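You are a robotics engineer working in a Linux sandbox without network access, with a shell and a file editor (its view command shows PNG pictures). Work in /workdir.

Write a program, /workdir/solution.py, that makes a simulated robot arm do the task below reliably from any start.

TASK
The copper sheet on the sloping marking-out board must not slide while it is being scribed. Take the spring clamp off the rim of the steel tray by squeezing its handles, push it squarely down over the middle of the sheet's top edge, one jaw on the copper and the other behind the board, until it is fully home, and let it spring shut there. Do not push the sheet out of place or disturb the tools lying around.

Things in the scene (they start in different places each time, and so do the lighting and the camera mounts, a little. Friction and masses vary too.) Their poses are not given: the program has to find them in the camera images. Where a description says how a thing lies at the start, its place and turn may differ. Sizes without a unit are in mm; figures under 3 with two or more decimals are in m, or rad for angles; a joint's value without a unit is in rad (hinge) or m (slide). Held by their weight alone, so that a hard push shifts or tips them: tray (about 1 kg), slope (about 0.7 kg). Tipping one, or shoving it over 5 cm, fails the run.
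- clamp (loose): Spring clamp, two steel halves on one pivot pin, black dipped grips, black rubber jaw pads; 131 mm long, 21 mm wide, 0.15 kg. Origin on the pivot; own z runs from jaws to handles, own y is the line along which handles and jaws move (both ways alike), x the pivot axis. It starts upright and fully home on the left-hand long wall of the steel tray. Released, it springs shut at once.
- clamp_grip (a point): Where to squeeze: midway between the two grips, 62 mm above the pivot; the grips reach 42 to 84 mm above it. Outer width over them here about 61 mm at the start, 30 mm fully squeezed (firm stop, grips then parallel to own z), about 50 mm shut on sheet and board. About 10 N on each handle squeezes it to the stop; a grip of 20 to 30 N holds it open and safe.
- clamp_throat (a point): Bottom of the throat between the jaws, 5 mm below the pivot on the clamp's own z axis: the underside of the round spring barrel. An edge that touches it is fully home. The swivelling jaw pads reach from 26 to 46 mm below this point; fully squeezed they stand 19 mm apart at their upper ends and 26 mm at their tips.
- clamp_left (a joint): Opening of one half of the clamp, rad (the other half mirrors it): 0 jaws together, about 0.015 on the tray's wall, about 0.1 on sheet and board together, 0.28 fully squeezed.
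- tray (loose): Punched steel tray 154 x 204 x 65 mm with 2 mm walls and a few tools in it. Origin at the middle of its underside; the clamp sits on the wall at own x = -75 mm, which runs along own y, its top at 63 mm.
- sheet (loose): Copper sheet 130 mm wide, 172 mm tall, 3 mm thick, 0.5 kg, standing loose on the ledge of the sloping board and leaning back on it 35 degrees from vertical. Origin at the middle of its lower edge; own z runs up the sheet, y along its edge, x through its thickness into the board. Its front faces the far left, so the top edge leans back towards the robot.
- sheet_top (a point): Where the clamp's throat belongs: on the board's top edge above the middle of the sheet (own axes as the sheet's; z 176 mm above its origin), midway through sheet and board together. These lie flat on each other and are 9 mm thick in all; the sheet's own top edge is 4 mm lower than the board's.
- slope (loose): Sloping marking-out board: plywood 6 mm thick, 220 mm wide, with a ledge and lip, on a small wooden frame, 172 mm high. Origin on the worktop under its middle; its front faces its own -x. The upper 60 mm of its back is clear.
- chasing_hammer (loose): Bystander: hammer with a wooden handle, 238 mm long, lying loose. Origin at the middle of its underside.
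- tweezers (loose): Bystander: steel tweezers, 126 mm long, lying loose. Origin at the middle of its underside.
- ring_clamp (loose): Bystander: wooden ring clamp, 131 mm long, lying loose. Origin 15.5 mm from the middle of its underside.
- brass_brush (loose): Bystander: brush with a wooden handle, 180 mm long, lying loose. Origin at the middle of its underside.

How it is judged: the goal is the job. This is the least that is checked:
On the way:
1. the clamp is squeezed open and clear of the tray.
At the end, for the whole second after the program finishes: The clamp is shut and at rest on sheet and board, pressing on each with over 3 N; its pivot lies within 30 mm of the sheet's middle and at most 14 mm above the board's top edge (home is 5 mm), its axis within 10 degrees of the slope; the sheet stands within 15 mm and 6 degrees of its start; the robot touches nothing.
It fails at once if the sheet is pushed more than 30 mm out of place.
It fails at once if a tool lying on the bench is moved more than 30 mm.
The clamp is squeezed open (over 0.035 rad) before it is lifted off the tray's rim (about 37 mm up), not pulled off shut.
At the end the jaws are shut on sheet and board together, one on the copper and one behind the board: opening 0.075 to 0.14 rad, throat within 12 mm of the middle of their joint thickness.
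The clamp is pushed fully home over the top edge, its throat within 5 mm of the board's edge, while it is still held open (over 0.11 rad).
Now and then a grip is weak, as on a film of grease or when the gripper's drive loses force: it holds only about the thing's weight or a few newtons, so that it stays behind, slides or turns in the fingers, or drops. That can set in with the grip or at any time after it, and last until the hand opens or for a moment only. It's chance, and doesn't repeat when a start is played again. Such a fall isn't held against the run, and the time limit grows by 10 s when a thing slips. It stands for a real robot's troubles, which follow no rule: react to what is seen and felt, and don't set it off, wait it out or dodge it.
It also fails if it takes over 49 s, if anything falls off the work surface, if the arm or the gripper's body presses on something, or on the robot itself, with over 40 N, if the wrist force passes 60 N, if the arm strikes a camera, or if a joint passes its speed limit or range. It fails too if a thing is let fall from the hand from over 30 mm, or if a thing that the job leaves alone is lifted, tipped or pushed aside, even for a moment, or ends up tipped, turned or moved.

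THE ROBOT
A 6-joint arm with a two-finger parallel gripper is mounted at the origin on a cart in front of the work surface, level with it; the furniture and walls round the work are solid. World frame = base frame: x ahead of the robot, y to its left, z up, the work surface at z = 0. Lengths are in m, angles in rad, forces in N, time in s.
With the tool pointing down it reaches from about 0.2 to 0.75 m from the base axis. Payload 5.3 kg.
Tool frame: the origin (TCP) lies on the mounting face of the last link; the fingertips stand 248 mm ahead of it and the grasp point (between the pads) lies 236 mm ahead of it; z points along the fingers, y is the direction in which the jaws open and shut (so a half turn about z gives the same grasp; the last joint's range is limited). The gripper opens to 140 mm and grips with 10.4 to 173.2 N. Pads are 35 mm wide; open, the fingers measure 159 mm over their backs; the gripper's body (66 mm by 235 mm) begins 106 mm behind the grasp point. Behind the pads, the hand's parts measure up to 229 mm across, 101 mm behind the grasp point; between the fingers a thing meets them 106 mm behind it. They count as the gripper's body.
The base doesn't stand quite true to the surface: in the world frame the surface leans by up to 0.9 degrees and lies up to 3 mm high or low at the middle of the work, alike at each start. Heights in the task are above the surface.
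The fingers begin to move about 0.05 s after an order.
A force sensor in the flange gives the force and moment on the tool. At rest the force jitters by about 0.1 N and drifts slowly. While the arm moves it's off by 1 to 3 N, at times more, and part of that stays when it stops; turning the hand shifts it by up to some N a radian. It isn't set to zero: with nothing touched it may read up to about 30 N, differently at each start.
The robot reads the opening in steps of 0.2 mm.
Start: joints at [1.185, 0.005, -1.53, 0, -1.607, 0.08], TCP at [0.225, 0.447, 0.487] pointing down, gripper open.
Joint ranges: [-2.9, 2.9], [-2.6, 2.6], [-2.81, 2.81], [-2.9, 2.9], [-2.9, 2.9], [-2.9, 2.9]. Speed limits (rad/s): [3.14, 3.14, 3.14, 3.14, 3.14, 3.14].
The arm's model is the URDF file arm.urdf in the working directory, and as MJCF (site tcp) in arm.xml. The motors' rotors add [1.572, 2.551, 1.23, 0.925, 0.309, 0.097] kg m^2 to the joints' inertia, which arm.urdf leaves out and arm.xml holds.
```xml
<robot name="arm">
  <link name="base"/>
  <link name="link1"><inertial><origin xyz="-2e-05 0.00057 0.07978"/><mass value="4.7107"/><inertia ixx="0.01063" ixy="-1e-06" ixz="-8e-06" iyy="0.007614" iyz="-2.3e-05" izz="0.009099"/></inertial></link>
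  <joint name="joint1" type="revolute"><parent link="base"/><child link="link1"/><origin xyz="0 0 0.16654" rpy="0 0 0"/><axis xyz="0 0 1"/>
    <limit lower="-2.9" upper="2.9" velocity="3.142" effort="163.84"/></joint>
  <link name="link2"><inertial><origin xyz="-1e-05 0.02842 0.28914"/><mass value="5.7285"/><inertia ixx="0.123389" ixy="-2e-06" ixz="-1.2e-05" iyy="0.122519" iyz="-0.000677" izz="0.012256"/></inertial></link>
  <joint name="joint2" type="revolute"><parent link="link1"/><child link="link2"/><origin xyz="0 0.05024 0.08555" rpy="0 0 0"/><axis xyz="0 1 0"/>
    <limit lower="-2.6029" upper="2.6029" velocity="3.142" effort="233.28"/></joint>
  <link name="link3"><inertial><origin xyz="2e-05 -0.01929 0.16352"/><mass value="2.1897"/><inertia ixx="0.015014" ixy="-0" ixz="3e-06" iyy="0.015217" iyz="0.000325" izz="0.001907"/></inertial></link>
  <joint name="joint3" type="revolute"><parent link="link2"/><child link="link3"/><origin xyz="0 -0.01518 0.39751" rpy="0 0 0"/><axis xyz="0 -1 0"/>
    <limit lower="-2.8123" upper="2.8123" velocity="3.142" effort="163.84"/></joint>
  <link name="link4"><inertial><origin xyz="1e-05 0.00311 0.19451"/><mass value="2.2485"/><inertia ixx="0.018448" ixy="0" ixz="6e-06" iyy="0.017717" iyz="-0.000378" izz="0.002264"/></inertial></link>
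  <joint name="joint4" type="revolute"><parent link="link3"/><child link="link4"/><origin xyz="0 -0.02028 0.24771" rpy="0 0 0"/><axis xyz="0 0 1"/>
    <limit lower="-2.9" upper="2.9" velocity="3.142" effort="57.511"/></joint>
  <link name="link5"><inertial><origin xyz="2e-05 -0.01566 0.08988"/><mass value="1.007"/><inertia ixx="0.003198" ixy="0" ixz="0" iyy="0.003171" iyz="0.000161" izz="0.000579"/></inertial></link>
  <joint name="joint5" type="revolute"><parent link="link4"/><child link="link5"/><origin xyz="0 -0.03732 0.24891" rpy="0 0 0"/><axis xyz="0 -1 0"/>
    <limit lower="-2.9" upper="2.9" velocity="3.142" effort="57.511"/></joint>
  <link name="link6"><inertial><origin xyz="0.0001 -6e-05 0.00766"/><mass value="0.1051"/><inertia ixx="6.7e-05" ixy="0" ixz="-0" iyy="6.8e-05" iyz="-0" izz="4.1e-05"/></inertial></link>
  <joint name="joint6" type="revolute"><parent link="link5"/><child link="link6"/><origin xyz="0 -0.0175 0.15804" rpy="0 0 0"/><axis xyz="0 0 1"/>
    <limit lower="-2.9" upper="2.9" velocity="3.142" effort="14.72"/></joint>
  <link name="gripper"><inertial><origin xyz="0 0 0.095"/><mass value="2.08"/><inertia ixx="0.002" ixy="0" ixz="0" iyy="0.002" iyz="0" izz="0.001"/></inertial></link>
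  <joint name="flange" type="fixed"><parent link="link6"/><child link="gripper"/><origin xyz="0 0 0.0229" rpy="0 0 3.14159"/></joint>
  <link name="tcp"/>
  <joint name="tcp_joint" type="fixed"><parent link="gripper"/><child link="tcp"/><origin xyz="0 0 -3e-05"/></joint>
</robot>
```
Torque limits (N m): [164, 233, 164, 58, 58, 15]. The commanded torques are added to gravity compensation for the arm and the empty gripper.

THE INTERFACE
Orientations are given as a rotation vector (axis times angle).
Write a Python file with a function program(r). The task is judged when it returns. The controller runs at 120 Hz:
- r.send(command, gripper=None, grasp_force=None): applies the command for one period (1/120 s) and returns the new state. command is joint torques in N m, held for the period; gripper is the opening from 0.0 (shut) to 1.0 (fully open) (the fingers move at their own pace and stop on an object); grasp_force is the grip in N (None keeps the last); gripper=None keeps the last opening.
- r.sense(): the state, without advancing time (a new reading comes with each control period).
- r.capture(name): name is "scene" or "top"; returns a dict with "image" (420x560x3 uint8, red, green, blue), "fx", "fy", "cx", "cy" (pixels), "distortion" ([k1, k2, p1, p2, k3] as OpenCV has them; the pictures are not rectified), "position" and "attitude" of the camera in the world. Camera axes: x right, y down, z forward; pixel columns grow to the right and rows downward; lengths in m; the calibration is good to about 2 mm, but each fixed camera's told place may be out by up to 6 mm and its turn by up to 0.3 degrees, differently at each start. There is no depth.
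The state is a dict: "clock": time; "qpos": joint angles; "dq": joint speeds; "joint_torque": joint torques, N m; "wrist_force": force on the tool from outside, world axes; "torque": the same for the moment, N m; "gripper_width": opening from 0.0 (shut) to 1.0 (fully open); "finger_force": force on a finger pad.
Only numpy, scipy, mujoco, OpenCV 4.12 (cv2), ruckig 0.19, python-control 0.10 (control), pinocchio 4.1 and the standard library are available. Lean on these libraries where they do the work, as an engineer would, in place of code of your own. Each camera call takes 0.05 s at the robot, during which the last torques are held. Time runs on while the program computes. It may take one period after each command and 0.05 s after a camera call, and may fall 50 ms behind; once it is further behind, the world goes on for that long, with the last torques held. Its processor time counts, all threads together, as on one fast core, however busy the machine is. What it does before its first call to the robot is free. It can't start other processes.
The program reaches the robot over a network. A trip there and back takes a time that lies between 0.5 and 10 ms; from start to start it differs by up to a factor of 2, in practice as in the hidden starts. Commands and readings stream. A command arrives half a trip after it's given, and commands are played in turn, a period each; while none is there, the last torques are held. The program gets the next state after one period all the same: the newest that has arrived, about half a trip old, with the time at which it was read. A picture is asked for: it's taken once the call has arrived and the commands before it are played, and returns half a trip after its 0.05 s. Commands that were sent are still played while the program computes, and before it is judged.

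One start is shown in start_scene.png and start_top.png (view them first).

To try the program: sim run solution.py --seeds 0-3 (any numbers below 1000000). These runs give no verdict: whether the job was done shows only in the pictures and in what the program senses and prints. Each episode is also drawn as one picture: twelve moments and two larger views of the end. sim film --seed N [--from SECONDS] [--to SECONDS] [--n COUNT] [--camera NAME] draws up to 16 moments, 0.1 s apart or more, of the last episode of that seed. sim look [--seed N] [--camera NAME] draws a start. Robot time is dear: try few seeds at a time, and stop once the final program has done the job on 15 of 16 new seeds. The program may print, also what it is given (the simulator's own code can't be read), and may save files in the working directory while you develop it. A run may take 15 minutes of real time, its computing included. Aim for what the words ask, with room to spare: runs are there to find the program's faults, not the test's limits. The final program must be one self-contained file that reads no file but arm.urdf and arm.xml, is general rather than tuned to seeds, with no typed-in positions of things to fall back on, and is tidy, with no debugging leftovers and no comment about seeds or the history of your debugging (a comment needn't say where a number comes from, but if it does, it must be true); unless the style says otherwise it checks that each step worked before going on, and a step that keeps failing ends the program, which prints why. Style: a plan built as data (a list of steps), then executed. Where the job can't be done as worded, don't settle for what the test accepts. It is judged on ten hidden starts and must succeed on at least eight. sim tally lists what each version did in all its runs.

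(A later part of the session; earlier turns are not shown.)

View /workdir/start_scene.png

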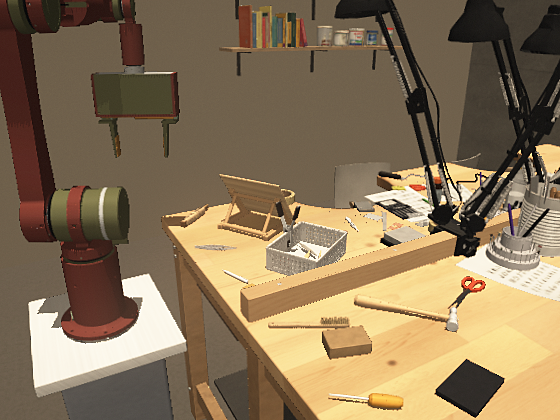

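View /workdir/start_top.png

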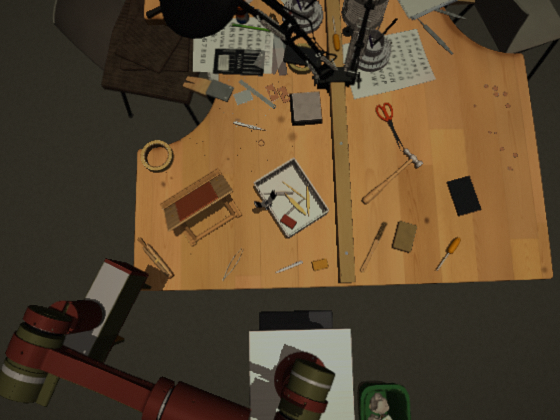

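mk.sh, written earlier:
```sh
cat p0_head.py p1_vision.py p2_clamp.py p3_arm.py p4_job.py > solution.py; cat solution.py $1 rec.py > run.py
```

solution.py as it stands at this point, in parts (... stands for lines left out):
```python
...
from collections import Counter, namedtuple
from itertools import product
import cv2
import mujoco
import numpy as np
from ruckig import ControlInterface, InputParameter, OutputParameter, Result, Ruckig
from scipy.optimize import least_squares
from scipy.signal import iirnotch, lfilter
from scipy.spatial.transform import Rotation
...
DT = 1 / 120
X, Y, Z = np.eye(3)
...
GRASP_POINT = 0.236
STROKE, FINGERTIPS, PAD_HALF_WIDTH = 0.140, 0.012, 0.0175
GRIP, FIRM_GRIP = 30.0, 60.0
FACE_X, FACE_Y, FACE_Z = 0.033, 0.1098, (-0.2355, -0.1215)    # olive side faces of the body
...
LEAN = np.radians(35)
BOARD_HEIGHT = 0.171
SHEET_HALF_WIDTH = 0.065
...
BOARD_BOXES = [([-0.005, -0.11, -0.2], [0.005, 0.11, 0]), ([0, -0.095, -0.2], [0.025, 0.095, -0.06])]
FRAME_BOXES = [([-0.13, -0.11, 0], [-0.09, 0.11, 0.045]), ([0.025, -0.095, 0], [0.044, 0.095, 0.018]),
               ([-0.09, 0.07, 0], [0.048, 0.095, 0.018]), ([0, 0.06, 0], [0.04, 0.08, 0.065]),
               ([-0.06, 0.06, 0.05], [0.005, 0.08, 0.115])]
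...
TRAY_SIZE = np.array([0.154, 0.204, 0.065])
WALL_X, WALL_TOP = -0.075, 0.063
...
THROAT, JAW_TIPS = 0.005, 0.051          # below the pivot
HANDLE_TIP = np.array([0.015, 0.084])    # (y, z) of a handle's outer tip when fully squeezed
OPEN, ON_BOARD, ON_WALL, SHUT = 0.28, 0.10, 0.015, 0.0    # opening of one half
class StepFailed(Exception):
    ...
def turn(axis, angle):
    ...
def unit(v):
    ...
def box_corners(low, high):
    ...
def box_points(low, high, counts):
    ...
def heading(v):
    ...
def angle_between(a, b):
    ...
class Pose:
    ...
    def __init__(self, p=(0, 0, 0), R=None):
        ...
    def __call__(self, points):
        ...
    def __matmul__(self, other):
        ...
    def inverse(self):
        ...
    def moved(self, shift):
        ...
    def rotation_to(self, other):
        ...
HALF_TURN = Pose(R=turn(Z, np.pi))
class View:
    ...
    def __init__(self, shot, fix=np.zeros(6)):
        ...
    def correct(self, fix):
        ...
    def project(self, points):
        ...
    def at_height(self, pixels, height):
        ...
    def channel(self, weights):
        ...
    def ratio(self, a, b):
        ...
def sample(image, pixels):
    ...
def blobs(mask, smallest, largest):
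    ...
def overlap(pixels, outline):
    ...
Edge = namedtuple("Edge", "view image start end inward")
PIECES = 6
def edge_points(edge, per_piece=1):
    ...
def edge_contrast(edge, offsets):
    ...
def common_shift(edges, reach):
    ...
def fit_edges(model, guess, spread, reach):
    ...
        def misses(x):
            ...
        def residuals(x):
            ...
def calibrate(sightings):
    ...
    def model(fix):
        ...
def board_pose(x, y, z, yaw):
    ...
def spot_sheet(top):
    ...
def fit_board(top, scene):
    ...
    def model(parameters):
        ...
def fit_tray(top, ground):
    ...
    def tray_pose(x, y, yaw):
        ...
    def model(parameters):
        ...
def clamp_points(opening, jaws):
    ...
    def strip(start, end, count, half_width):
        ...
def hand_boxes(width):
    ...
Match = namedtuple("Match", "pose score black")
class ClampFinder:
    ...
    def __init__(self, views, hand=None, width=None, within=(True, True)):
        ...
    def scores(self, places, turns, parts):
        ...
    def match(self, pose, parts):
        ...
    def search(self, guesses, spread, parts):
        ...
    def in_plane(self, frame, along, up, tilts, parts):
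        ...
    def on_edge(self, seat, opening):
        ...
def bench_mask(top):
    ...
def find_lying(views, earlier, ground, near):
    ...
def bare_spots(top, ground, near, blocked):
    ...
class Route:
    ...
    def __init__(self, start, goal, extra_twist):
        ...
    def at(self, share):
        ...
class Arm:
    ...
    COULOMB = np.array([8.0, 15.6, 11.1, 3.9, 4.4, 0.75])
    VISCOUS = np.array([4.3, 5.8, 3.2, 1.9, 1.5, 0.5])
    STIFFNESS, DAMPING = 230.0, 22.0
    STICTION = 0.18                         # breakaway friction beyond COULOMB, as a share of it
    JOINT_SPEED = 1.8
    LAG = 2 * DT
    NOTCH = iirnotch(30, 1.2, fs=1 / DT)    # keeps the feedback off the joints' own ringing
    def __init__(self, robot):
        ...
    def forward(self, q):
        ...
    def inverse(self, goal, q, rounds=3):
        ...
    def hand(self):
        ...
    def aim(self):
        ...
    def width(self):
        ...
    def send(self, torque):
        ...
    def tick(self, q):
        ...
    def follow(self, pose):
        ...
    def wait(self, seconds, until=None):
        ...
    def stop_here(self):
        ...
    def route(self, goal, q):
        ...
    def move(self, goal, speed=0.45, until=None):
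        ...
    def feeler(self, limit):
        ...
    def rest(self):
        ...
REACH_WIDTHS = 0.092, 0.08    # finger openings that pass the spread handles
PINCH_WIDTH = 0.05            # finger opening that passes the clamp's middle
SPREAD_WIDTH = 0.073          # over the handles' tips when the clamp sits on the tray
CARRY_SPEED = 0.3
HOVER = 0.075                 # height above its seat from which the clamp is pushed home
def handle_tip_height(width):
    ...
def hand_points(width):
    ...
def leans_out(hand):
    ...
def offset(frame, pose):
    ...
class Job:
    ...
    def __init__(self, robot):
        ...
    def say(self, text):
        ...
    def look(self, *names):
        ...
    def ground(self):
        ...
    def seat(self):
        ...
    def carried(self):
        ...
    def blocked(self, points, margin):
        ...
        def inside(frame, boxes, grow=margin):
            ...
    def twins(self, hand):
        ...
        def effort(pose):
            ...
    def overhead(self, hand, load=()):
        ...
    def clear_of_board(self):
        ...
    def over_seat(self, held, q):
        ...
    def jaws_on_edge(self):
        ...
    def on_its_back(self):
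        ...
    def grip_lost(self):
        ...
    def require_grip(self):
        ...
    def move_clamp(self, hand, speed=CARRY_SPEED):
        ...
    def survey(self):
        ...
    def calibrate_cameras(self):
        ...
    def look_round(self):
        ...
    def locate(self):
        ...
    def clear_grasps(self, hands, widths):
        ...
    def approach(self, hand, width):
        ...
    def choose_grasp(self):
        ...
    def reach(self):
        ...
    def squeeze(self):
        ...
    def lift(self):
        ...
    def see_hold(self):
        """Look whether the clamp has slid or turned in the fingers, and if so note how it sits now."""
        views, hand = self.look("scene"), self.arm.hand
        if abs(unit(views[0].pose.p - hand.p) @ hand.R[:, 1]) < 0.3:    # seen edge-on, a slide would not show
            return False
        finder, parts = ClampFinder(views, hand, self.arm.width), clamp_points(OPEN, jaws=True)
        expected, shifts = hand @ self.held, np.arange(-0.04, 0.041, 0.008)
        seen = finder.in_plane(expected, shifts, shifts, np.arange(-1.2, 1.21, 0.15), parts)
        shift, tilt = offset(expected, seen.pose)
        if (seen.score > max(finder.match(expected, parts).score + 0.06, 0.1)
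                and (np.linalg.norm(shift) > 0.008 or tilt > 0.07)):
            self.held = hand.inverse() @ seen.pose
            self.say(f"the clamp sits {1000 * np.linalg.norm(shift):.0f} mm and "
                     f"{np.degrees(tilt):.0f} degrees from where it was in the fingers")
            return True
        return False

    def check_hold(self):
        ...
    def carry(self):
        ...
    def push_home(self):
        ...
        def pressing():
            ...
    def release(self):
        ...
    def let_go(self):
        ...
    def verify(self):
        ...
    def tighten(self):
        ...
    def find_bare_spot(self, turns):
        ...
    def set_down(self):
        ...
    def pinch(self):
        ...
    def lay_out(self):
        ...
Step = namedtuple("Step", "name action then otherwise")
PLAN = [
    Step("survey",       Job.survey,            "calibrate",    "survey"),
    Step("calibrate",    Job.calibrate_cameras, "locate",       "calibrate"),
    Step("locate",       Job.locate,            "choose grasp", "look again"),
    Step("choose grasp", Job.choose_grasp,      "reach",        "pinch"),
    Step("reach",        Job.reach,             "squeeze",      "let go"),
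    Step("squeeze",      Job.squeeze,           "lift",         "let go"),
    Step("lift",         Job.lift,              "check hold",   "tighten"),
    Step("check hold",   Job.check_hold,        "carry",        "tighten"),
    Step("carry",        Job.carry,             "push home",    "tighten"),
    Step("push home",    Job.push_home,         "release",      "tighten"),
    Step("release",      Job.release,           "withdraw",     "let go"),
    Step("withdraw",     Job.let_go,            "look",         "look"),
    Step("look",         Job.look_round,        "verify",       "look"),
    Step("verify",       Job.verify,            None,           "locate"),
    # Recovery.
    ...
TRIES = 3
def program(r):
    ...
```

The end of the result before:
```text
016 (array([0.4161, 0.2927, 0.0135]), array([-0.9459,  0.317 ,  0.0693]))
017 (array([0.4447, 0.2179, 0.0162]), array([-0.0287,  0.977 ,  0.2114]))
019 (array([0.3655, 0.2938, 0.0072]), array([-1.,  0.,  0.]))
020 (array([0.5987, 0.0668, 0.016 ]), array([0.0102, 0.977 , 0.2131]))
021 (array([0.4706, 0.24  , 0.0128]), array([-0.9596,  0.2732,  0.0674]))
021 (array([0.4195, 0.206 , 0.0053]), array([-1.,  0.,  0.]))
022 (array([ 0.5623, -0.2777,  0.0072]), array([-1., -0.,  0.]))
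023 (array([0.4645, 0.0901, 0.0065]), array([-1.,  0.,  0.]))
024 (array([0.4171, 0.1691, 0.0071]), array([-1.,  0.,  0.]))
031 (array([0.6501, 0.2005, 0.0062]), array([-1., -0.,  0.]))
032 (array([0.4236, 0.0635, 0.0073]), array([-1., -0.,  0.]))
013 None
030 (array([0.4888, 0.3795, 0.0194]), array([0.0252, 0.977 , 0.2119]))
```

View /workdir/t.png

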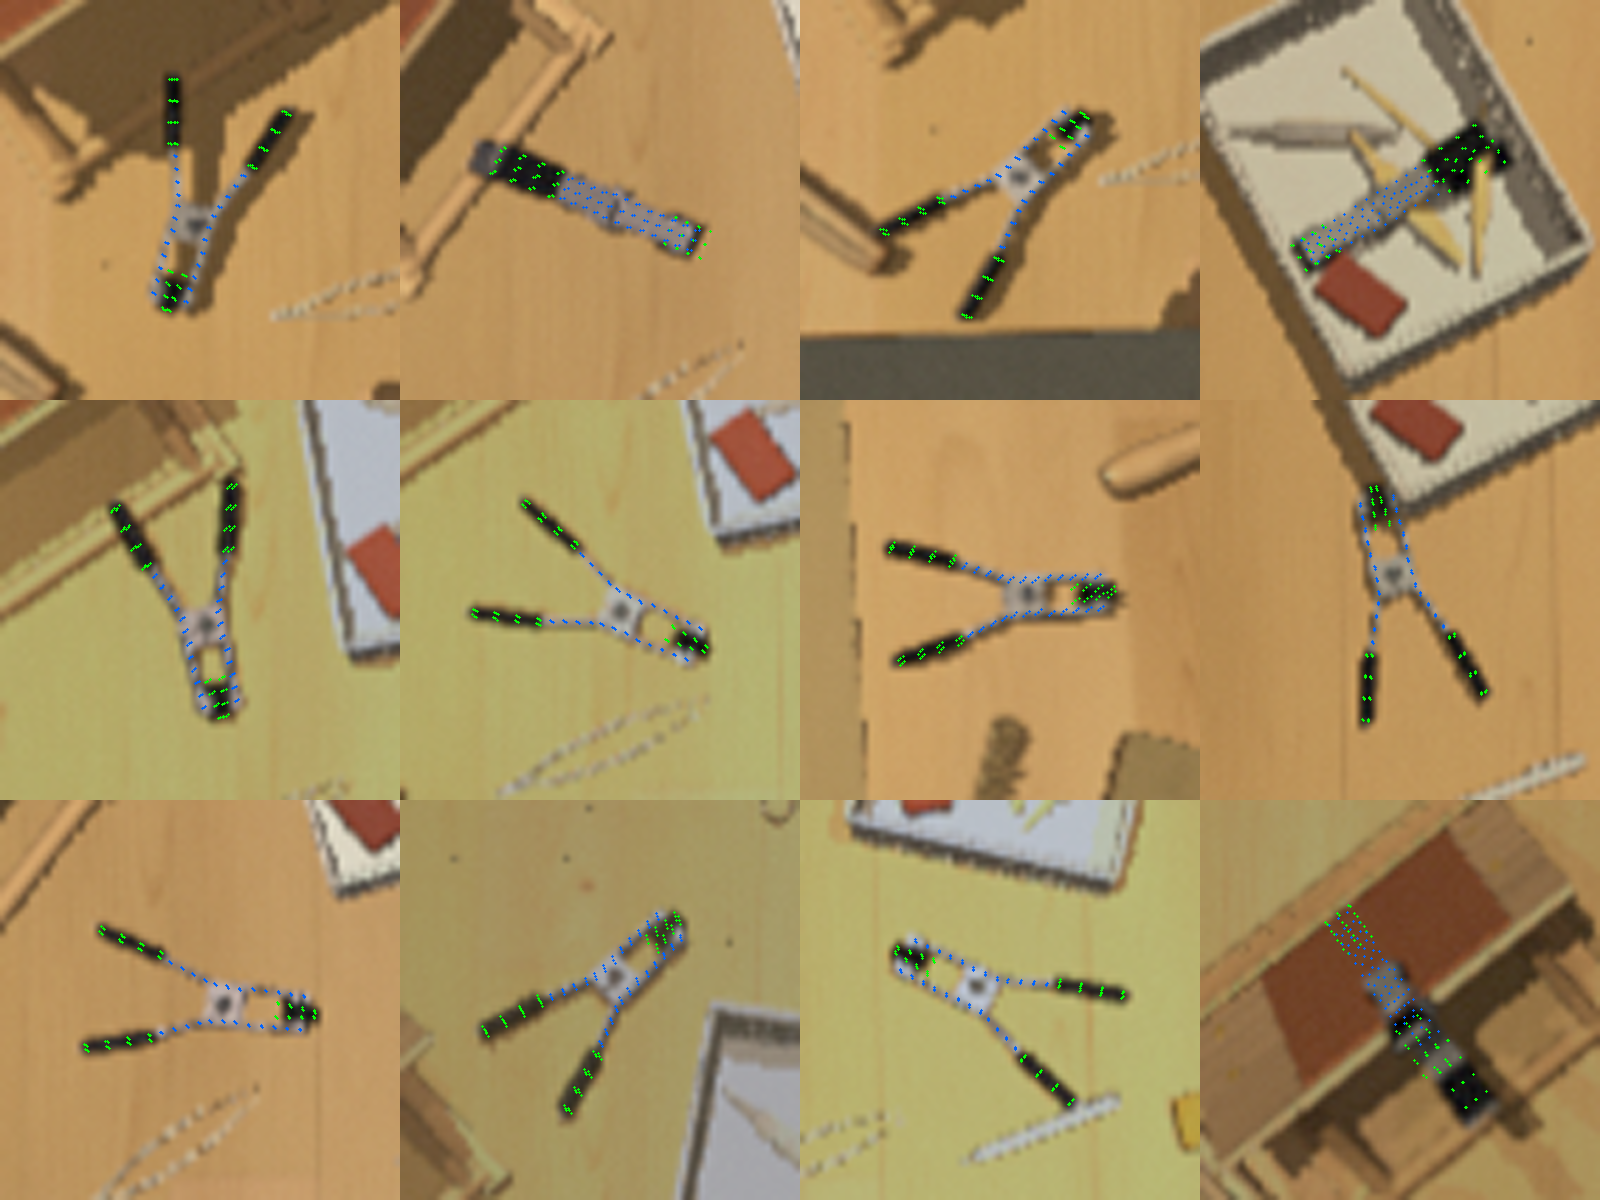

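```bash
cd /workdir; sh mk.sh; awk 'length>120' solution.py; grep -n -i -e seed -e 'print(' solution.py; md5sum solution.py; sim run solution.py --seeds 100-107 | grep -v -e printed
```

```text
707:        print(f"{self.arm.state['clock']:5.1f} s  {text}")
58cfb3d0dc55c1225e22b3c9fa43dc6f  solution.py
seed 100: ran (19.17 s, 0.62 s of it while the program computed)
  peaks (forces smoothed over 0.04 s; joint_speed as a share of its limit): {'wrist_N': 5.5, 'joint_speed': 0.58}
      2.0 s  the clamp is on the tray
     13.8 s  pushed home with 6.4 N, +0.2 mm from where the edge was seen
     15.1 s  the handles came to rest 59 mm apart
     17.7 s  the clamp is seen -2 mm from the middle, -8 mm from home, 1 degrees askew; the sheet has moved 0.1 mm
     17.7 s  done
seed 101: ran (18.82 s, 0.61 s of it while the program computed)
  peaks (forces smoothed over 0.04 s; joint_speed as a share of its limit): {'wrist_N': 4.84, 'joint_speed': 0.57}
      2.0 s  the clamp is on the tray
     13.6 s  pushed home with 5.7 N, -0.3 mm from where the edge was seen
     14.9 s  the handles came to rest 59 mm apart
     17.3 s  the clamp is seen -1 mm from the middle, -3 mm from home, 0 degrees askew; the sheet has moved 0.2 mm
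     17.3 s  done
seed 102: ran (19.14 s, 0.59 s of it while the program computed)
  peaks (forces smoothed over 0.04 s; joint_speed as a share of its limit): {'wrist_N': 4.42, 'joint_speed': 0.58}
      2.0 s  the clamp is on the tray
     13.7 s  pushed home with 5.5 N, +0.7 mm from where the edge was seen
     15.0 s  the handles came to rest 59 mm apart
     17.6 s  the clamp is seen -1 mm from the middle, -3 mm from home, 1 degrees askew; the sheet has moved 0.2 mm
     17.6 s  done
seed 103: ran (18.96 s, 0.62 s of it while the program computed)
  peaks (forces smoothed over 0.04 s; joint_speed as a share of its limit): {'wrist_N': 4.25, 'joint_speed': 0.57}
      2.0 s  the clamp is on the tray
     13.6 s  pushed home with 5.5 N, +0.5 mm from where the edge was seen
     14.9 s  the handles came to rest 59 mm apart
     17.4 s  the clamp is seen -1 mm from the middle, -3 mm from home, 0 degrees askew; the sheet has moved 0.0 mm
     17.4 s  done
seed 104: ran (19.17 s, 0.74 s of it while the program computed)
  peaks (forces smoothed over 0.04 s; joint_speed as a share of its limit): {'wrist_N': 4.42, 'joint_speed': 0.57}
      2.0 s  the clamp is on the tray
     13.8 s  pushed home with 5.8 N, +0.1 mm from where the edge was seen
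     15.0 s  the handles came to rest 59 mm apart
     17.6 s  the clamp is seen -1 mm from the middle, -3 mm from home, 1 degrees askew; the sheet has moved 0.2 mm
     17.6 s  done
seed 105: ran (18.34 s, 0.57 s of it while the program computed)
  peaks (forces smoothed over 0.04 s; joint_speed as a share of its limit): {'wrist_N': 4.31, 'joint_speed': 0.57}
      2.0 s  the clamp is on the tray
     13.1 s  pushed home with 5.8 N, +2.3 mm from where the edge was seen
     14.4 s  the handles came to rest 59 mm apart
     16.8 s  the clamp is seen +0 mm from the middle, -3 mm from home, 0 degrees askew; the sheet has moved 0.2 mm
     16.8 s  done
seed 106: ran (18.5 s, 0.43 s of it while the program computed)
  peaks (forces smoothed over 0.04 s; joint_speed as a share of its limit): {'wrist_N': 4.32, 'joint_speed': 0.58}
      2.0 s  the clamp is on the tray
     13.3 s  pushed home with 5.4 N, +0.1 mm from where the edge was seen
     14.5 s  the handles came to rest 59 mm apart
     17.0 s  the clamp is seen -1 mm from the middle, -6 mm from home, 0 degrees askew; the sheet has moved 0.2 mm
     17.0 s  done
seed 107: ran (20.34 s, 0.39 s of it while the program computed)
  peaks (forces smoothed over 0.04 s; joint_speed as a share of its limit): {'wrist_N': 4.27, 'joint_speed': 0.57}
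      2.0 s  the clamp is on the tray
     10.1 s  the clamp sits 9 mm and 5 degrees from where it was in the fingers
     15.1 s  pushed home with 4.5 N, -8.2 mm from where the edge was seen
     16.4 s  the handles came to rest 59 mm apart
     18.9 s  the clamp is seen +0 mm from the middle, -3 mm from home, 5 degrees askew; the sheet has moved 0.1 mm
     18.9 s  done
seed 100 drawn, picture: /workdir/pics/film_52_100.png
seed 101 drawn, picture: /workdir/pics/film_52_101.png
seed 102 drawn, picture: /workdir/pics/film_52_102.png
seed 103 drawn, picture: /workdir/pics/film_52_103.png
seed 104 drawn, picture: /workdir/pics/film_52_104.png
seed 105 drawn, picture: /workdir/pics/film_52_105.png
seed 106 drawn, picture: /workdir/pics/film_52_106.png
seed 107 drawn, picture: /workdir/pics/film_52_107.png
8 run
```

```bash
cd /workdir; sim run run.py --seeds 107-107 | grep -v -e printed; cat > t8.py <<'E'
exec(open('base.py').read()+open('p4_job.py').read())
import os
D=[]
for f in sorted(glob.glob('logs/*')):
    n=int(f[5:8])
    if not(1<=n<=12 or n in(13,15,18,26,27,28,33) or n>33): continue
    S,L,H,V,ft,fs=load(f); b=fit_board(V[0],V[1])
    for k in range(4,len(S)):
        if S[k]['name']=='scene' and .19<S[k]['w']<.23 and not(n==18 and k>6): D.append((n,V[k],H[k],b))
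pickle.dump([(n,v.shot,np.r_[v.pose.p-v.told.p,v.told.rotation_to(v.pose)],h.p,h.R,b.p,b.R) for n,v,h,b in D],open('hold.pkl','wb'))
E
python t8.py; cat > t9.py <<'E'
exec(open('base.py').read()+open('p4_job.py').read())
ims=[]
for n,shot,fix,hp,hR,bp,bR in pickle.load(open('hold.pkl','rb')):
    v=View(shot,fix); h=Pose(hp,hR); b=Pose(bp,bR); ex=h@Pose([0,0,.056],turn(Y,np.pi)); sh=np.arange(-.04,.041,.008); parts=clamp_points(OPEN,True)
    F=ClampFinder([v],h,.029); m=F.in_plane(ex,sh,sh,np.arange(-1.2,1.21,.15),parts); e=F.match(ex,parts); r=rel(ex,m.pose)
    print(n,r[[0,2,4]],round(m.score,2),round(m.score-e.score,2))
    if abs(r[2])>3.5 or abs(r[4])>3: 
        ims+=[draw(v,m.pose,OPEN,25),draw(v,ex,OPEN,25)]
        for k in(0,1): ims.append(cv2.cvtColor(cv2.resize(np.uint8(127*(1+cv2.getRectSubPix(F.maps[0][1][k],(51,51),tuple(v.project(ex([0,0,.015])).round())))),(400,400)),cv2.COLOR_GRAY2BGR))
grid(ims[-16:])
E
python t9.py
```

View /workdir/t.png

```text
seed 107: ran (18.77 s, 0.6 s of it while the program computed)
  peaks (forces smoothed over 0.04 s; joint_speed as a share of its limit): {'wrist_N': 4.24, 'joint_speed': 0.57}
      2.1 s  the clamp is on the tray
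     13.6 s  pushed home with 4.4 N, +0.1 mm from where the edge was seen
     14.8 s  the handles came to rest 59 mm apart
     17.2 s  the clamp is seen -1 mm from the middle, -3 mm from home, 0 degrees askew; the sheet has moved 0.1 mm
     17.2 s  done
    logs/034_266244.pkl
seed 107 drawn, picture: /workdir/pics/film_53_107.png
1 run
1 [ 1.4 -3.7  1.6] 0.21 0.02
2 [ 1.1 -1.5 -0.2] 0.25 0.01
3 [ 4.5  0.2 -1.7] 0.4 0.1
4 [ 3.7 -0.8 -2. ] 0.4 0.06
5 [ 4.5  0.2 -2.1] 0.3 0.09
6 [-3.6  1.5 -6.8] 0.31 0.01
7 [ 3.4 -0.9 -1.4] 0.29 0.08
8 [ 1.3 -2.7 -3.6] 0.17 0.04
9 [ 2.4  0.6 -1.7] 0.37 0.04
10 [ 3.5 -0.2 -1.7] 0.5 0.06
11 [ 0.7 -7.2 -2.3] 0.22 0.02
12 [ 2.7 -0.3 -1.9] 0.28 0.04
13 [1.8 0.1 0.1] 0.45 0.02
13 [ 2.3 -0.6 -1.6] 0.33 0.05
13 [ 2.9 -1.9 -2. ] 0.41 0.05
15 [-0.2 -0.9 -1.4] 0.49 0.01
15 [ 0.4 -3.5  0.2] 0.23 0.01
18 [1.8 0.2 0.1] 0.45 0.02
18 [ 2.8 -1.3 -1.9] 0.41 0.05
26 [-0.   0.6 -1.3] 0.48 0.01
26 [ 0.3 -0.5 -1.2] 0.24 0.0
27 [ 2.5  1.2 -0.9] 0.44 0.05
27 [ 3.4 -1.1 -1.6] 0.4 0.06
28 [-0.4  1.1 -0.8] 0.4 0.01
28 [ 0.7 -3.1 -1.9] 0.23 0.02
33 [ 0.  -0.8 -0.4] 0.31 0.0
33 [ 0.8  0.5 -2.5] 0.36 0.02
34 [ 1.9  0.1 -0.4] 0.46 0.03
34 [ 1.6 -7.4 -3. ] 0.24 0.07
```

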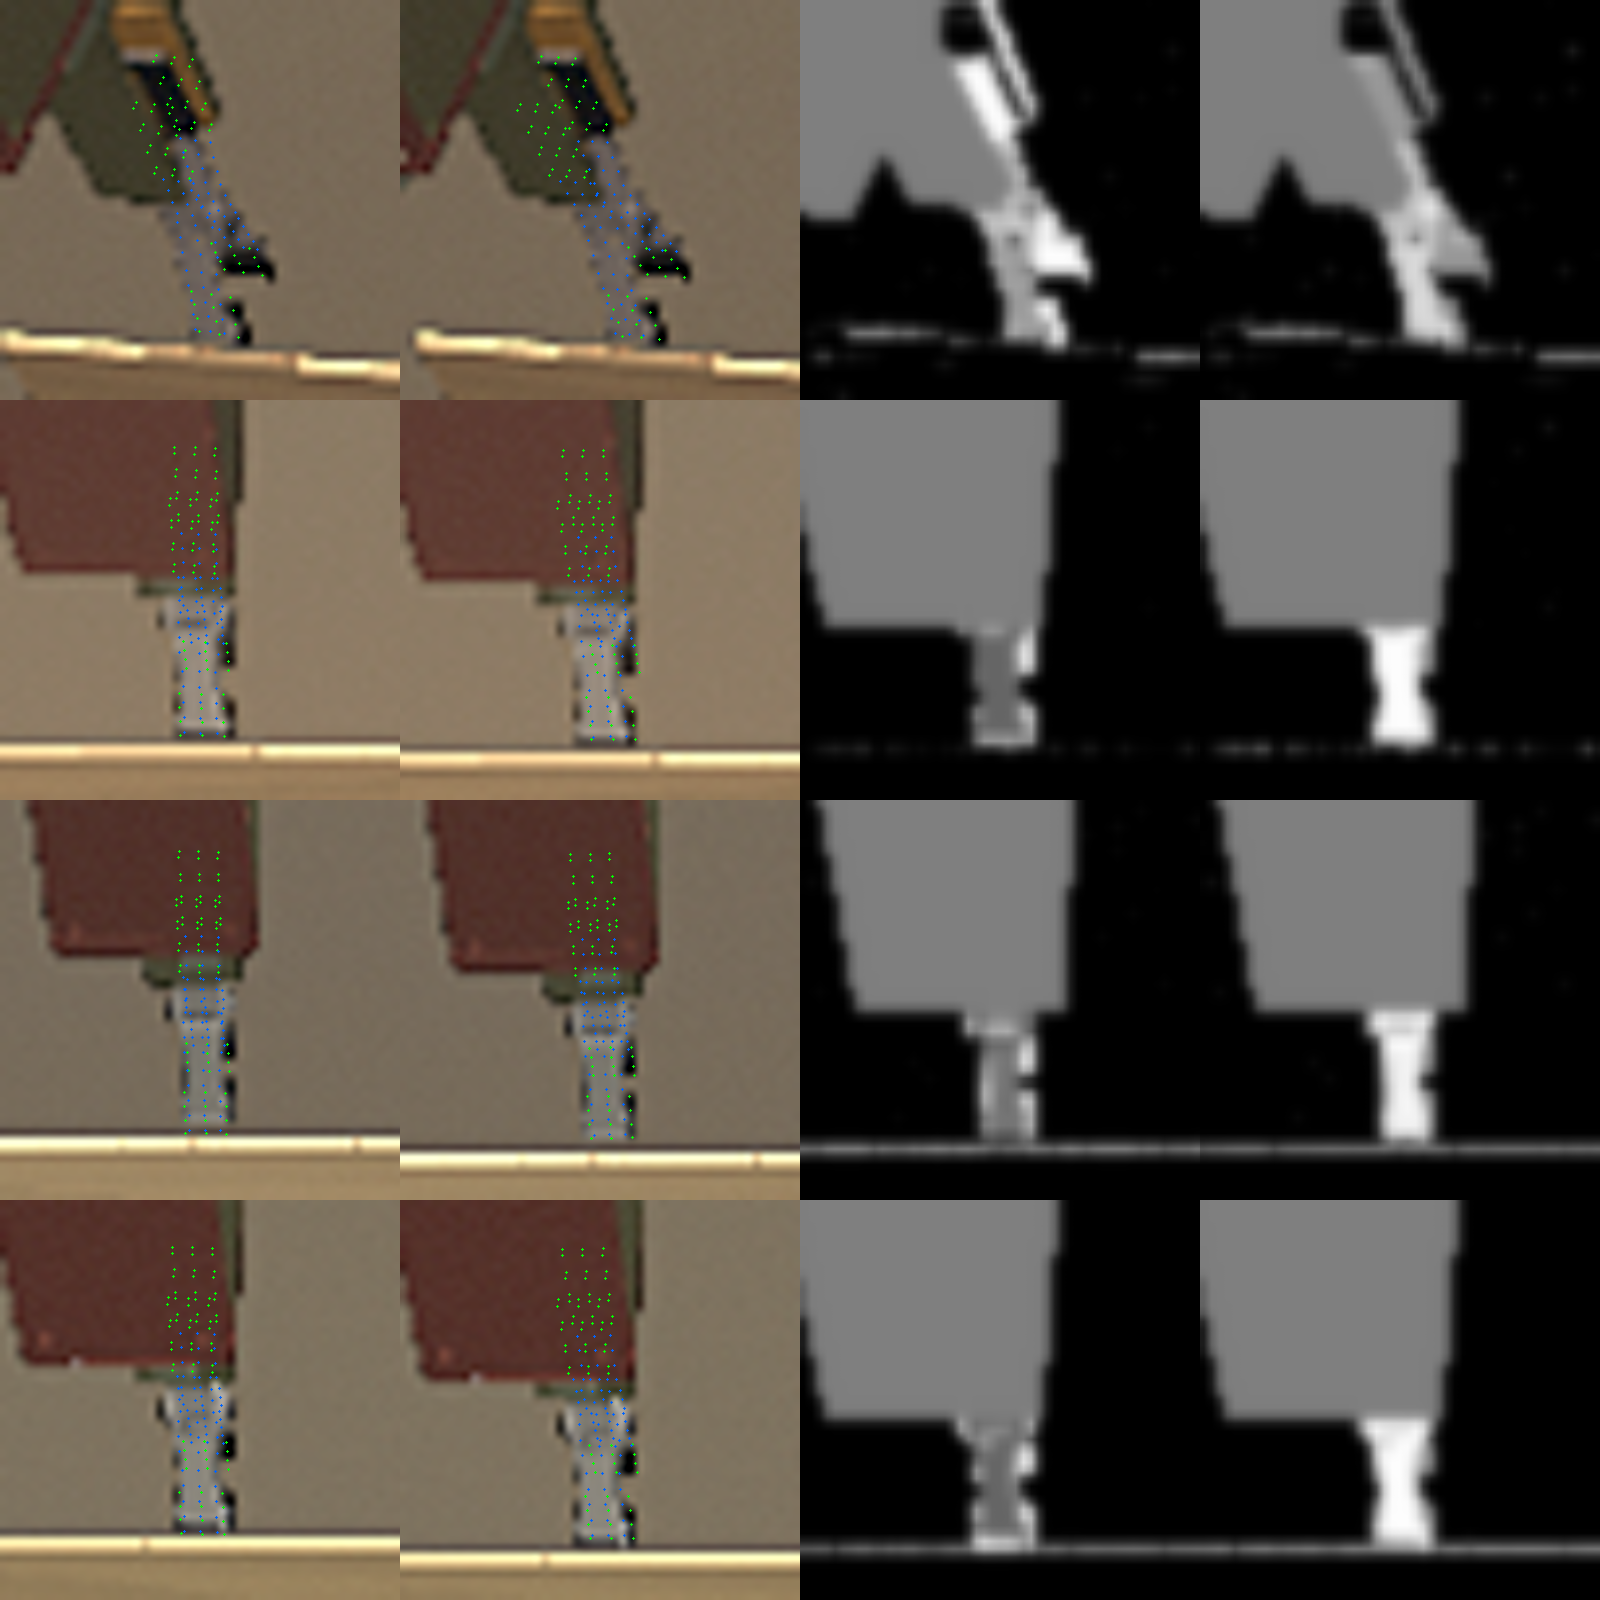

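```bash
cd /workdir; cat > t10.py <<'E'
exec(open('base.py').read()+open('p4_job.py').read())
D=pickle.load(open('hold.pkl','rb'))
for name,P in(('none',Pose()),('5deg',Pose(R=turn(Y,.087))),('-5deg',Pose(R=turn(Y,-.087))),('8deg',Pose(R=turn(Y,.14))),('-8deg',Pose(R=turn(Y,-.14))),('20deg',Pose(R=turn(Y,.35))),('out12',Pose([0,0,-.012])),('out25',Pose([0,0,-.025])),('in12',Pose([0,0,.012]))):
    G=[];E=[]
    for n,shot,fix,hp,hR,bp,bR in D:
        v=View(shot,fix); h=Pose(hp,hR); N=Pose([0,0,.056],turn(Y,np.pi)); ex=h@P@N; sh=np.arange(-.04,.041,.008); parts=clamp_points(OPEN,True)
        F=ClampFinder([v],h,.029); m=F.in_plane(ex,sh,sh,np.arange(-1.2,1.21,.15),parts); G.append(m.score-F.match(ex,parts).score); E.append(abs(rel(h@N,m.pose)[4]))
    print(name,np.percentile(G,[0,10,50,90,100]).round(2),'tilt err',np.percentile(E,[50,90,100]))
E
python t10.py
```

```text
none [0.   0.01 0.03 0.07 0.1 ] tilt err [1.6 2.6 6.8]
5deg [0.14 0.17 0.22 0.29 0.33] tilt err [1.7  2.62 6.9 ]
-5deg [0.02 0.03 0.09 0.15 0.19] tilt err [1.7  2.54 6.8 ]
8deg [0.27 0.31 0.36 0.44 0.48] tilt err [1.7 2.5 3.3]
-8deg [0.09 0.13 0.2  0.28 0.36] tilt err [1.8 2.8 6.9]
20deg [0.54 0.62 0.7  0.82 0.86] tilt err [1.6 2.6 3.4]
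out12 [0.06 0.08 0.15 0.21 0.24] tilt err [1.6  2.76 6.7 ]
out25 [0.1  0.15 0.29 0.39 0.49] tilt err [1.6 2.5 6.7]
in12 [0.02 0.05 0.17 0.22 0.26] tilt err [1.6  2.76 6.7 ]
```

```bash
cd /workdir; sed -i 's/finder.match(expected, parts).score + 0.06/finder.match(expected, parts).score + 0.11/' p4_job.py; sh mk.sh; md5sum solution.py; sim run solution.py --seeds 200-215 | grep -v -e printed -e 'on the tray' -e ' done'
```

```text
d19a94dc10d4300529ede7e7b6ce3230  solution.py
seed 200: ran (19.18 s, 0.77 s of it while the program computed)
  peaks (forces smoothed over 0.04 s; joint_speed as a share of its limit): {'wrist_N': 5.03, 'joint_speed': 0.58}
     13.8 s  pushed home with 6.0 N, -0.0 mm from where the edge was seen
     15.0 s  the handles came to rest 59 mm apart
     17.6 s  the clamp is seen -2 mm from the middle, -1 mm from home, 2 degrees askew; the sheet has moved 0.1 mm
seed 201: ran (18.63 s, 0.72 s of it while the program computed)
  peaks (forces smoothed over 0.04 s; joint_speed as a share of its limit): {'wrist_N': 4.77, 'joint_speed': 0.57}
     13.3 s  pushed home with 6.3 N, +1.9 mm from where the edge was seen
     14.5 s  the handles came to rest 59 mm apart
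     17.1 s  the clamp is seen -1 mm from the middle, -3 mm from home, 0 degrees askew; the sheet has moved 0.2 mm
seed 202: ran (18.62 s, 0.66 s of it while the program computed)
  peaks (forces smoothed over 0.04 s; joint_speed as a share of its limit): {'wrist_N': 4.76, 'joint_speed': 0.58}
     13.4 s  pushed home with 5.8 N, +0.5 mm from where the edge was seen
     14.7 s  the handles came to rest 59 mm apart
     17.1 s  the clamp is seen -1 mm from the middle, -3 mm from home, 0 degrees askew; the sheet has moved 0.1 mm
seed 203: ran (19.17 s, 0.77 s of it while the program computed)
  peaks (forces smoothed over 0.04 s; joint_speed as a share of its limit): {'wrist_N': 4.31, 'joint_speed': 0.57}
     13.8 s  pushed home with 6.1 N, -0.6 mm from where the edge was seen
     15.1 s  the handles came to rest 59 mm apart
     17.6 s  the clamp is seen -1 mm from the middle, -4 mm from home, 1 degrees askew; the sheet has moved 0.3 mm
seed 204: ran (19.0 s, 0.66 s of it while the program computed)
  peaks (forces smoothed over 0.04 s; joint_speed as a share of its limit): {'wrist_N': 4.35, 'joint_speed': 0.58}
     13.7 s  pushed home with 5.1 N, -0.1 mm from where the edge was seen
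     14.9 s  the handles came to rest 59 mm apart
     17.4 s  the clamp is seen -2 mm from the middle, -6 mm from home, 1 degrees askew; the sheet has moved 0.1 mm
seed 205: ran (18.97 s, 0.68 s of it while the program computed)
  peaks (forces smoothed over 0.04 s; joint_speed as a share of its limit): {'wrist_N': 5.46, 'joint_speed': 0.57}
     13.4 s  pushed home with 7.1 N, +1.8 mm from where the edge was seen
     14.7 s  the handles came to rest 59 mm apart
     17.4 s  the clamp is seen -4 mm from the middle, -3 mm from home, 1 degrees askew; the sheet has moved 0.3 mm
seed 206: ran (19.03 s, 0.65 s of it while the program computed)
  peaks (forces smoothed over 0.04 s; joint_speed as a share of its limit): {'wrist_N': 4.33, 'joint_speed': 0.58}
     13.7 s  pushed home with 4.3 N, -1.6 mm from where the edge was seen
     15.0 s  the handles came to rest 59 mm apart
     17.5 s  the clamp is seen -0 mm from the middle, -6 mm from home, 0 degrees askew; the sheet has moved 0.3 mm
seed 207: ran (19.17 s, 0.62 s of it while the program computed)
  peaks (forces smoothed over 0.04 s; joint_speed as a share of its limit): {'wrist_N': 4.58, 'joint_speed': 0.58}
     13.7 s  pushed home with 6.7 N, -1.5 mm from where the edge was seen
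     15.0 s  the handles came to rest 59 mm apart
     17.6 s  the clamp is seen -1 mm from the middle, -3 mm from home, 0 degrees askew; the sheet has moved 0.4 mm
seed 208: ran (18.91 s, 0.47 s of it while the program computed)
  peaks (forces smoothed over 0.04 s; joint_speed as a share of its limit): {'wrist_N': 4.27, 'joint_speed': 0.58}
     13.5 s  pushed home with 5.7 N, +0.2 mm from where the edge was seen
     14.7 s  the handles came to rest 59 mm apart
     17.4 s  the clamp is seen -1 mm from the middle, -4 mm from home, 0 degrees askew; the sheet has moved 0.2 mm
seed 209: ran (20.07 s, 0.6 s of it while the program computed)
  peaks (forces smoothed over 0.04 s; joint_speed as a share of its limit): {'wrist_N': 4.41, 'joint_speed': 0.58}
     14.2 s  pushed home with 5.4 N, -0.1 mm from where the edge was seen
     15.5 s  the handles came to rest 59 mm apart
     18.5 s  the clamp is seen -4 mm from the middle, -1 mm from home, 2 degrees askew; the sheet has moved 0.2 mm
seed 210: ran (18.96 s, 0.57 s of it while the program computed)
  peaks (forces smoothed over 0.04 s; joint_speed as a share of its limit): {'wrist_N': 4.31, 'joint_speed': 0.57}
     13.6 s  pushed home with 6.2 N, -0.1 mm from where the edge was seen
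     14.9 s  the handles came to rest 59 mm apart
     17.5 s  the clamp is seen -0 mm from the middle, -4 mm from home, 1 degrees askew; the sheet has moved 0.2 mm
seed 211: ran (19.06 s, 0.82 s of it while the program computed)
  peaks (forces smoothed over 0.04 s; joint_speed as a share of its limit): {'wrist_N': 4.68, 'joint_speed': 0.58}
     13.7 s  pushed home with 6.0 N, -0.3 mm from where the edge was seen
     15.0 s  the handles came to rest 59 mm apart
     17.5 s  the clamp is seen -1 mm from the middle, -2 mm from home, 1 degrees askew; the sheet has moved 0.2 mm
seed 212: ran (18.11 s, 0.38 s of it while the program computed)
  peaks (forces smoothed over 0.04 s; joint_speed as a share of its limit): {'wrist_N': 5.07, 'joint_speed': 0.58}
     13.0 s  pushed home with 6.4 N, +0.9 mm from where the edge was seen
     14.2 s  the handles came to rest 59 mm apart
     16.6 s  the clamp is seen +1 mm from the middle, -6 mm from home, 0 degrees askew; the sheet has moved 0.4 mm
seed 213: ran (18.68 s, 0.51 s of it while the program computed)
  peaks (forces smoothed over 0.04 s; joint_speed as a share of its limit): {'wrist_N': 4.58, 'joint_speed': 0.57}
     13.4 s  pushed home with 5.3 N, +1.1 mm from where the edge was seen
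     14.6 s  the handles came to rest 59 mm apart
     17.2 s  the clamp is seen +0 mm from the middle, -2 mm from home, 0 degrees askew; the sheet has moved 0.1 mm
seed 214: ran (18.73 s, 0.69 s of it while the program computed)
  peaks (forces smoothed over 0.04 s; joint_speed as a share of its limit): {'wrist_N': 4.29, 'joint_speed': 0.58}
     13.6 s  pushed home with 5.1 N, -0.6 mm from where the edge was seen
     14.9 s  the handles came to rest 59 mm apart
     17.2 s  the clamp is seen +3 mm from the middle, -7 mm from home, 0 degrees askew; the sheet has moved 0.2 mm
seed 215: ran (18.74 s, 0.56 s of it while the program computed)
  peaks (forces smoothed over 0.04 s; joint_speed as a share of its limit): {'wrist_N': 4.29, 'joint_speed': 0.58}
     13.6 s  pushed home with 5.8 N, -0.8 mm from where the edge was seen
     14.8 s  the handles came to rest 59 mm apart
     17.2 s  the clamp is seen -0 mm from the middle, -4 mm from home, 0 degrees askew; the sheet has moved 0.4 mm
seed 200 drawn, picture: /workdir/pics/film_69_200.png
seed 201 drawn, picture: /workdir/pics/film_69_201.png
seed 202 drawn, picture: /workdir/pics/film_69_202.png
seed 203 drawn, picture: /workdir/pics/film_69_203.png
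seed 204 drawn, picture: /workdir/pics/film_69_204.png
seed 205 drawn, picture: /workdir/pics/film_69_205.png
seed 206 drawn, picture: /workdir/pics/film_69_206.png
seed 207 drawn, picture: /workdir/pics/film_69_207.png
seed 208 drawn, picture: /workdir/pics/film_69_208.png
seed 209 drawn, picture: /workdir/pics/film_69_209.png
seed 210 drawn, picture: /workdir/pics/film_69_210.png
seed 211 drawn, picture: /workdir/pics/film_69_211.png
seed 212 drawn, picture: /workdir/pics/film_69_212.png
seed 213 drawn, picture: /workdir/pics/film_69_213.png
seed 214 drawn, picture: /workdir/pics/film_69_214.png
seed 215 drawn, picture: /workdir/pics/film_69_215.png
16 run
```

View /workdir/pics/film_69_209.png

```bash
cd /workdir; python - <<'E'
import cv2,numpy as np
I=[cv2.imread(f'pics/film_69_{s}.png') for s in range(200,216)]
T=[cv2.resize(np.hstack([i[790:990,140:340],i[790:990,790:990]]),None,fx=1.25,fy=1.25) for i in I]
cv2.imwrite('t.png',np.vstack([np.hstack(T[k:k+4]) for k in range(0,16,4)]))
E
sim tally | tail -30; md5sum solution.py; grep -n 'open(\|from_xml' solution.py
```

View /workdir/t.png

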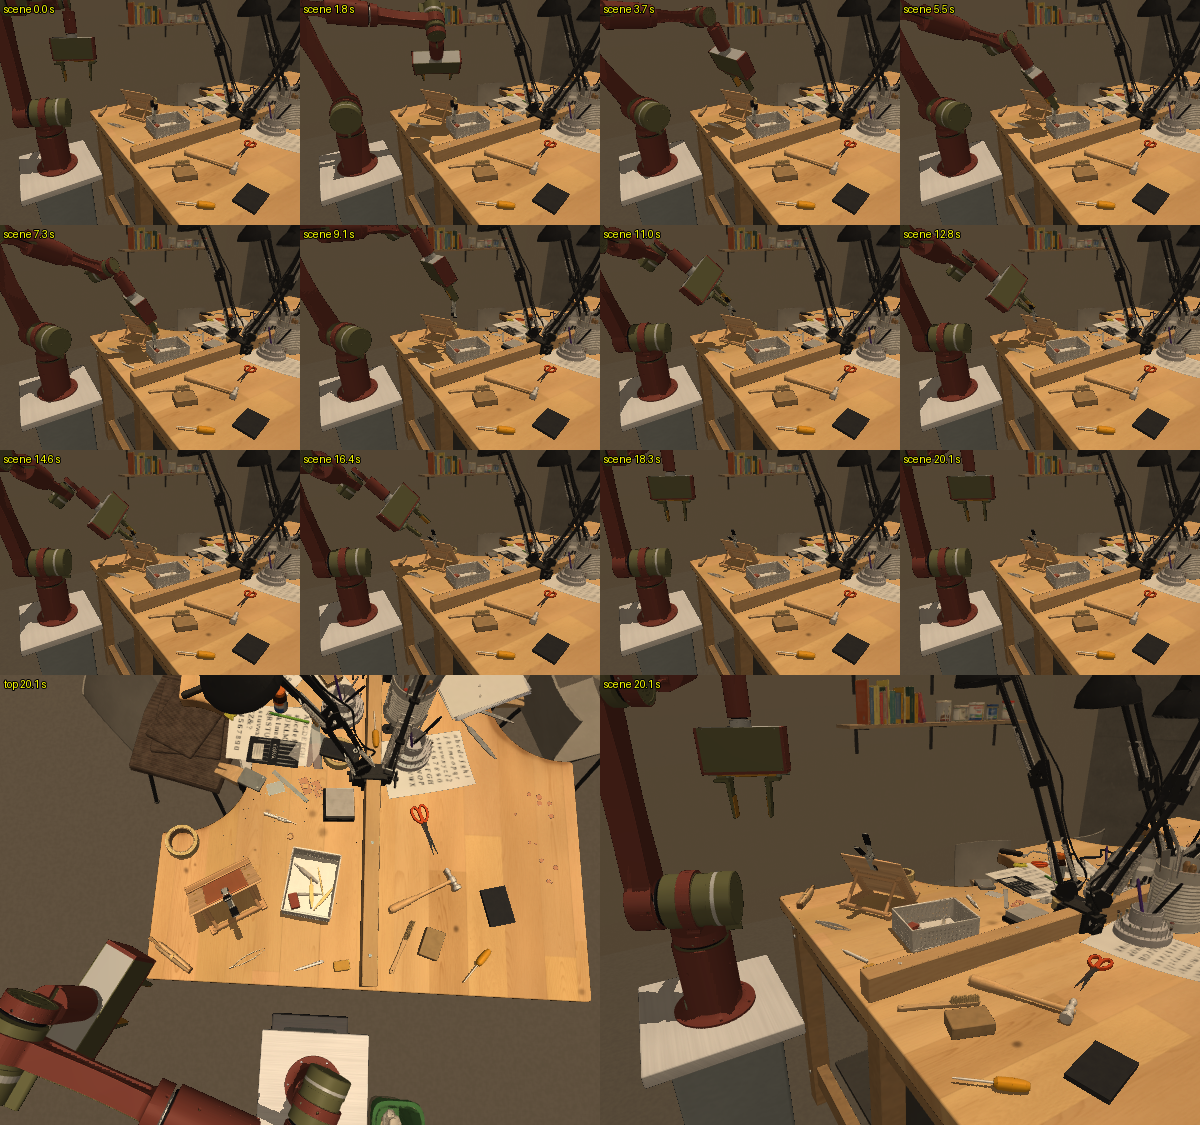

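```text
versions 1-2: 9 runs
version 3, run.py: 1 runs, on seeds 0; peak wrist force 4 N, highest fall 0 mm, largest shift of a thing to be left alone 0 mm
version 4, run.py: 1 runs, on seeds 0; peak wrist force 22 N, highest fall 0 mm, largest shift of a thing to be left alone 2 mm
version 5, run.py: 4 runs, on seeds 1-4; peak wrist force 4 N, highest fall 0 mm, largest shift of a thing to be left alone 0 mm
version 6, run.py: 8 runs, on seeds 5-12; peak wrist force 5 N, highest fall 0 mm, largest shift of a thing to be left alone 0 mm
version 7, run.py: 4 runs, on seeds 1-4; peak wrist force 20 N, highest fall 143 mm, largest shift of a thing to be left alone 2 mm
version 8, run.py: 4 runs, on seeds 1-4; peak wrist force 11 N, highest fall 135 mm, largest shift of a thing to be left alone 6 mm
version 9, run.py: 4 runs, on seeds 1-4; peak wrist force 9 N, highest fall 173 mm, largest shift of a thing to be left alone 15 mm
version 10, run.py: 4 runs, on seeds 20-23; peak wrist force 4 N, highest fall 0 mm, largest shift of a thing to be left alone 0 mm
version 11, run.py: 5 runs, on seeds 5-8,21; peak wrist force 16 N, highest fall 158 mm, largest shift of a thing to be left alone 0 mm
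version 12, solution.py: 8 runs, on seeds 100-107; peak wrist force 6 N, highest fall 0 mm, largest shift of a thing to be left alone 0 mm
version 13, run.py: 1 runs, on seeds 107; peak wrist force 4 N, highest fall 0 mm, largest shift of a thing to be left alone 0 mm
version 14, solution.py as it stands: 16 runs, on seeds 200-215; peak wrist force 6 N, highest fall 0 mm, largest shift of a thing to be left alone 0 mm
d19a94dc10d4300529ede7e7b6ce3230  solution.py
525:        self.model = mujoco.MjModel.from_xml_path("arm.xml")
```

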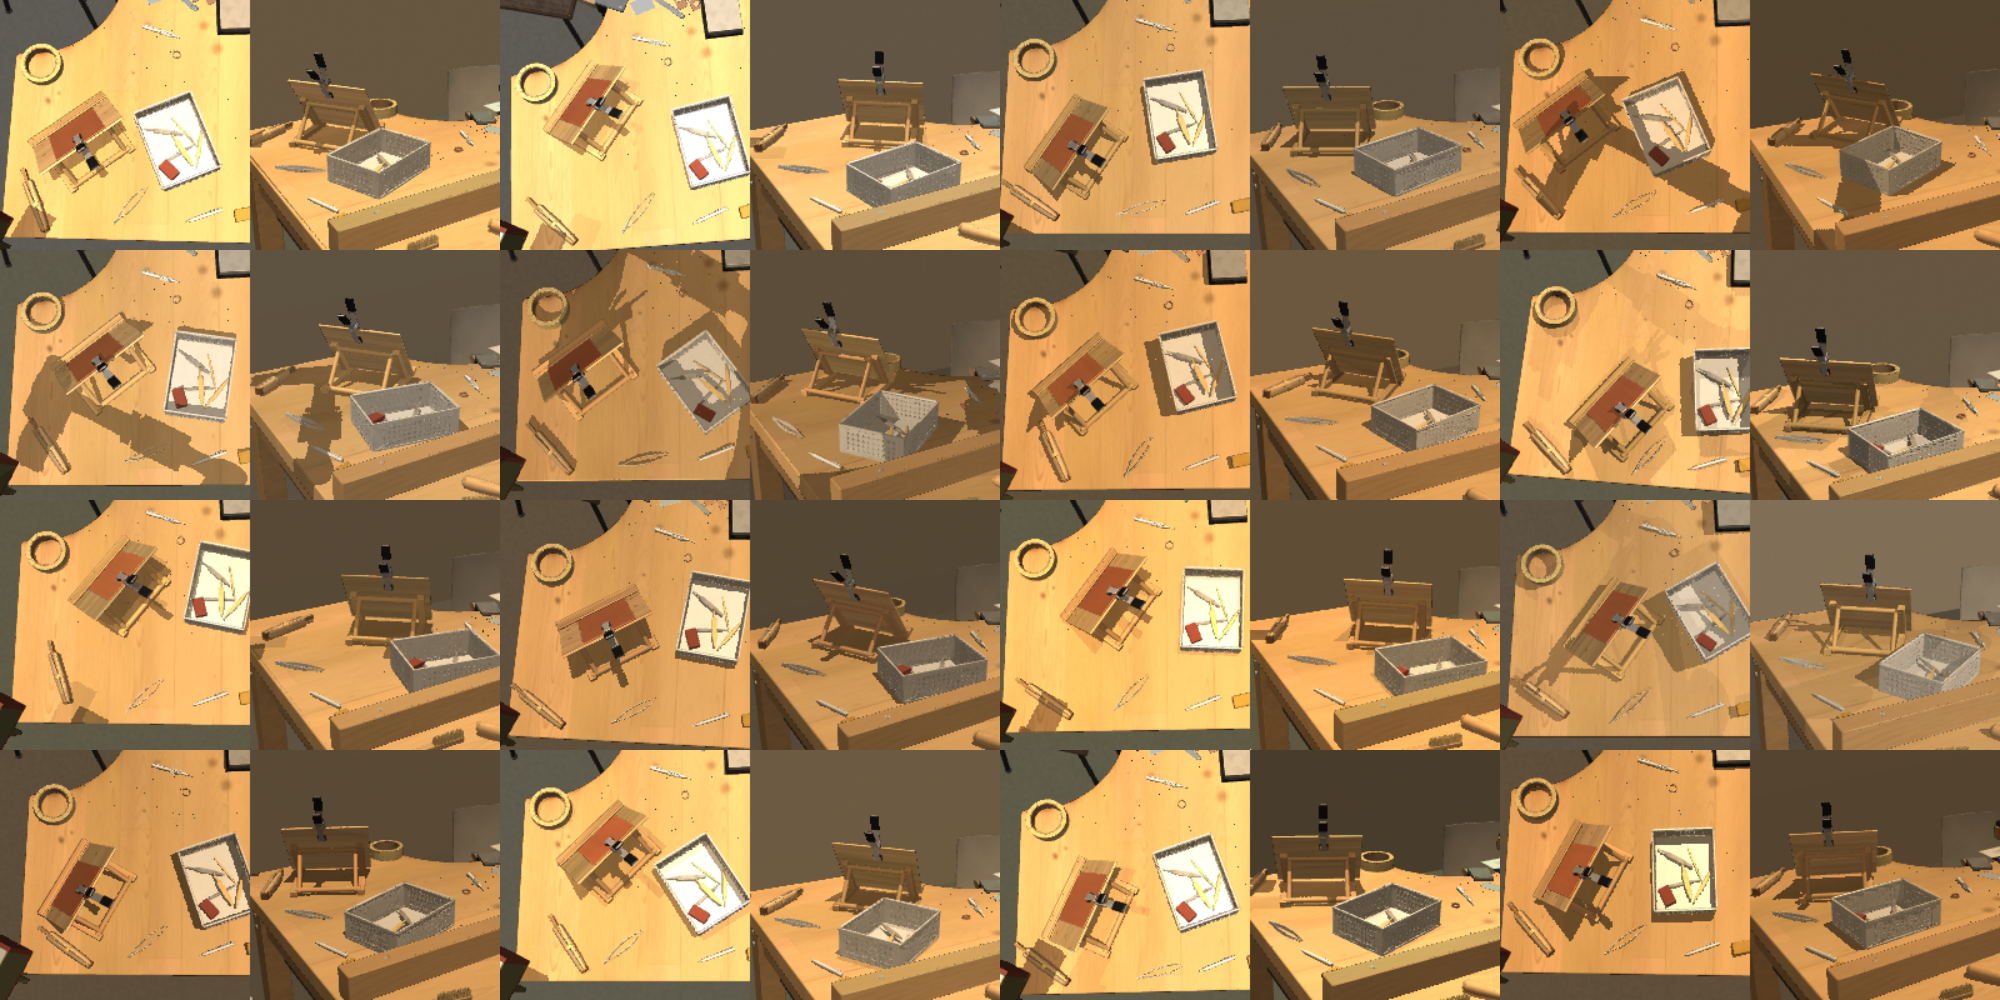

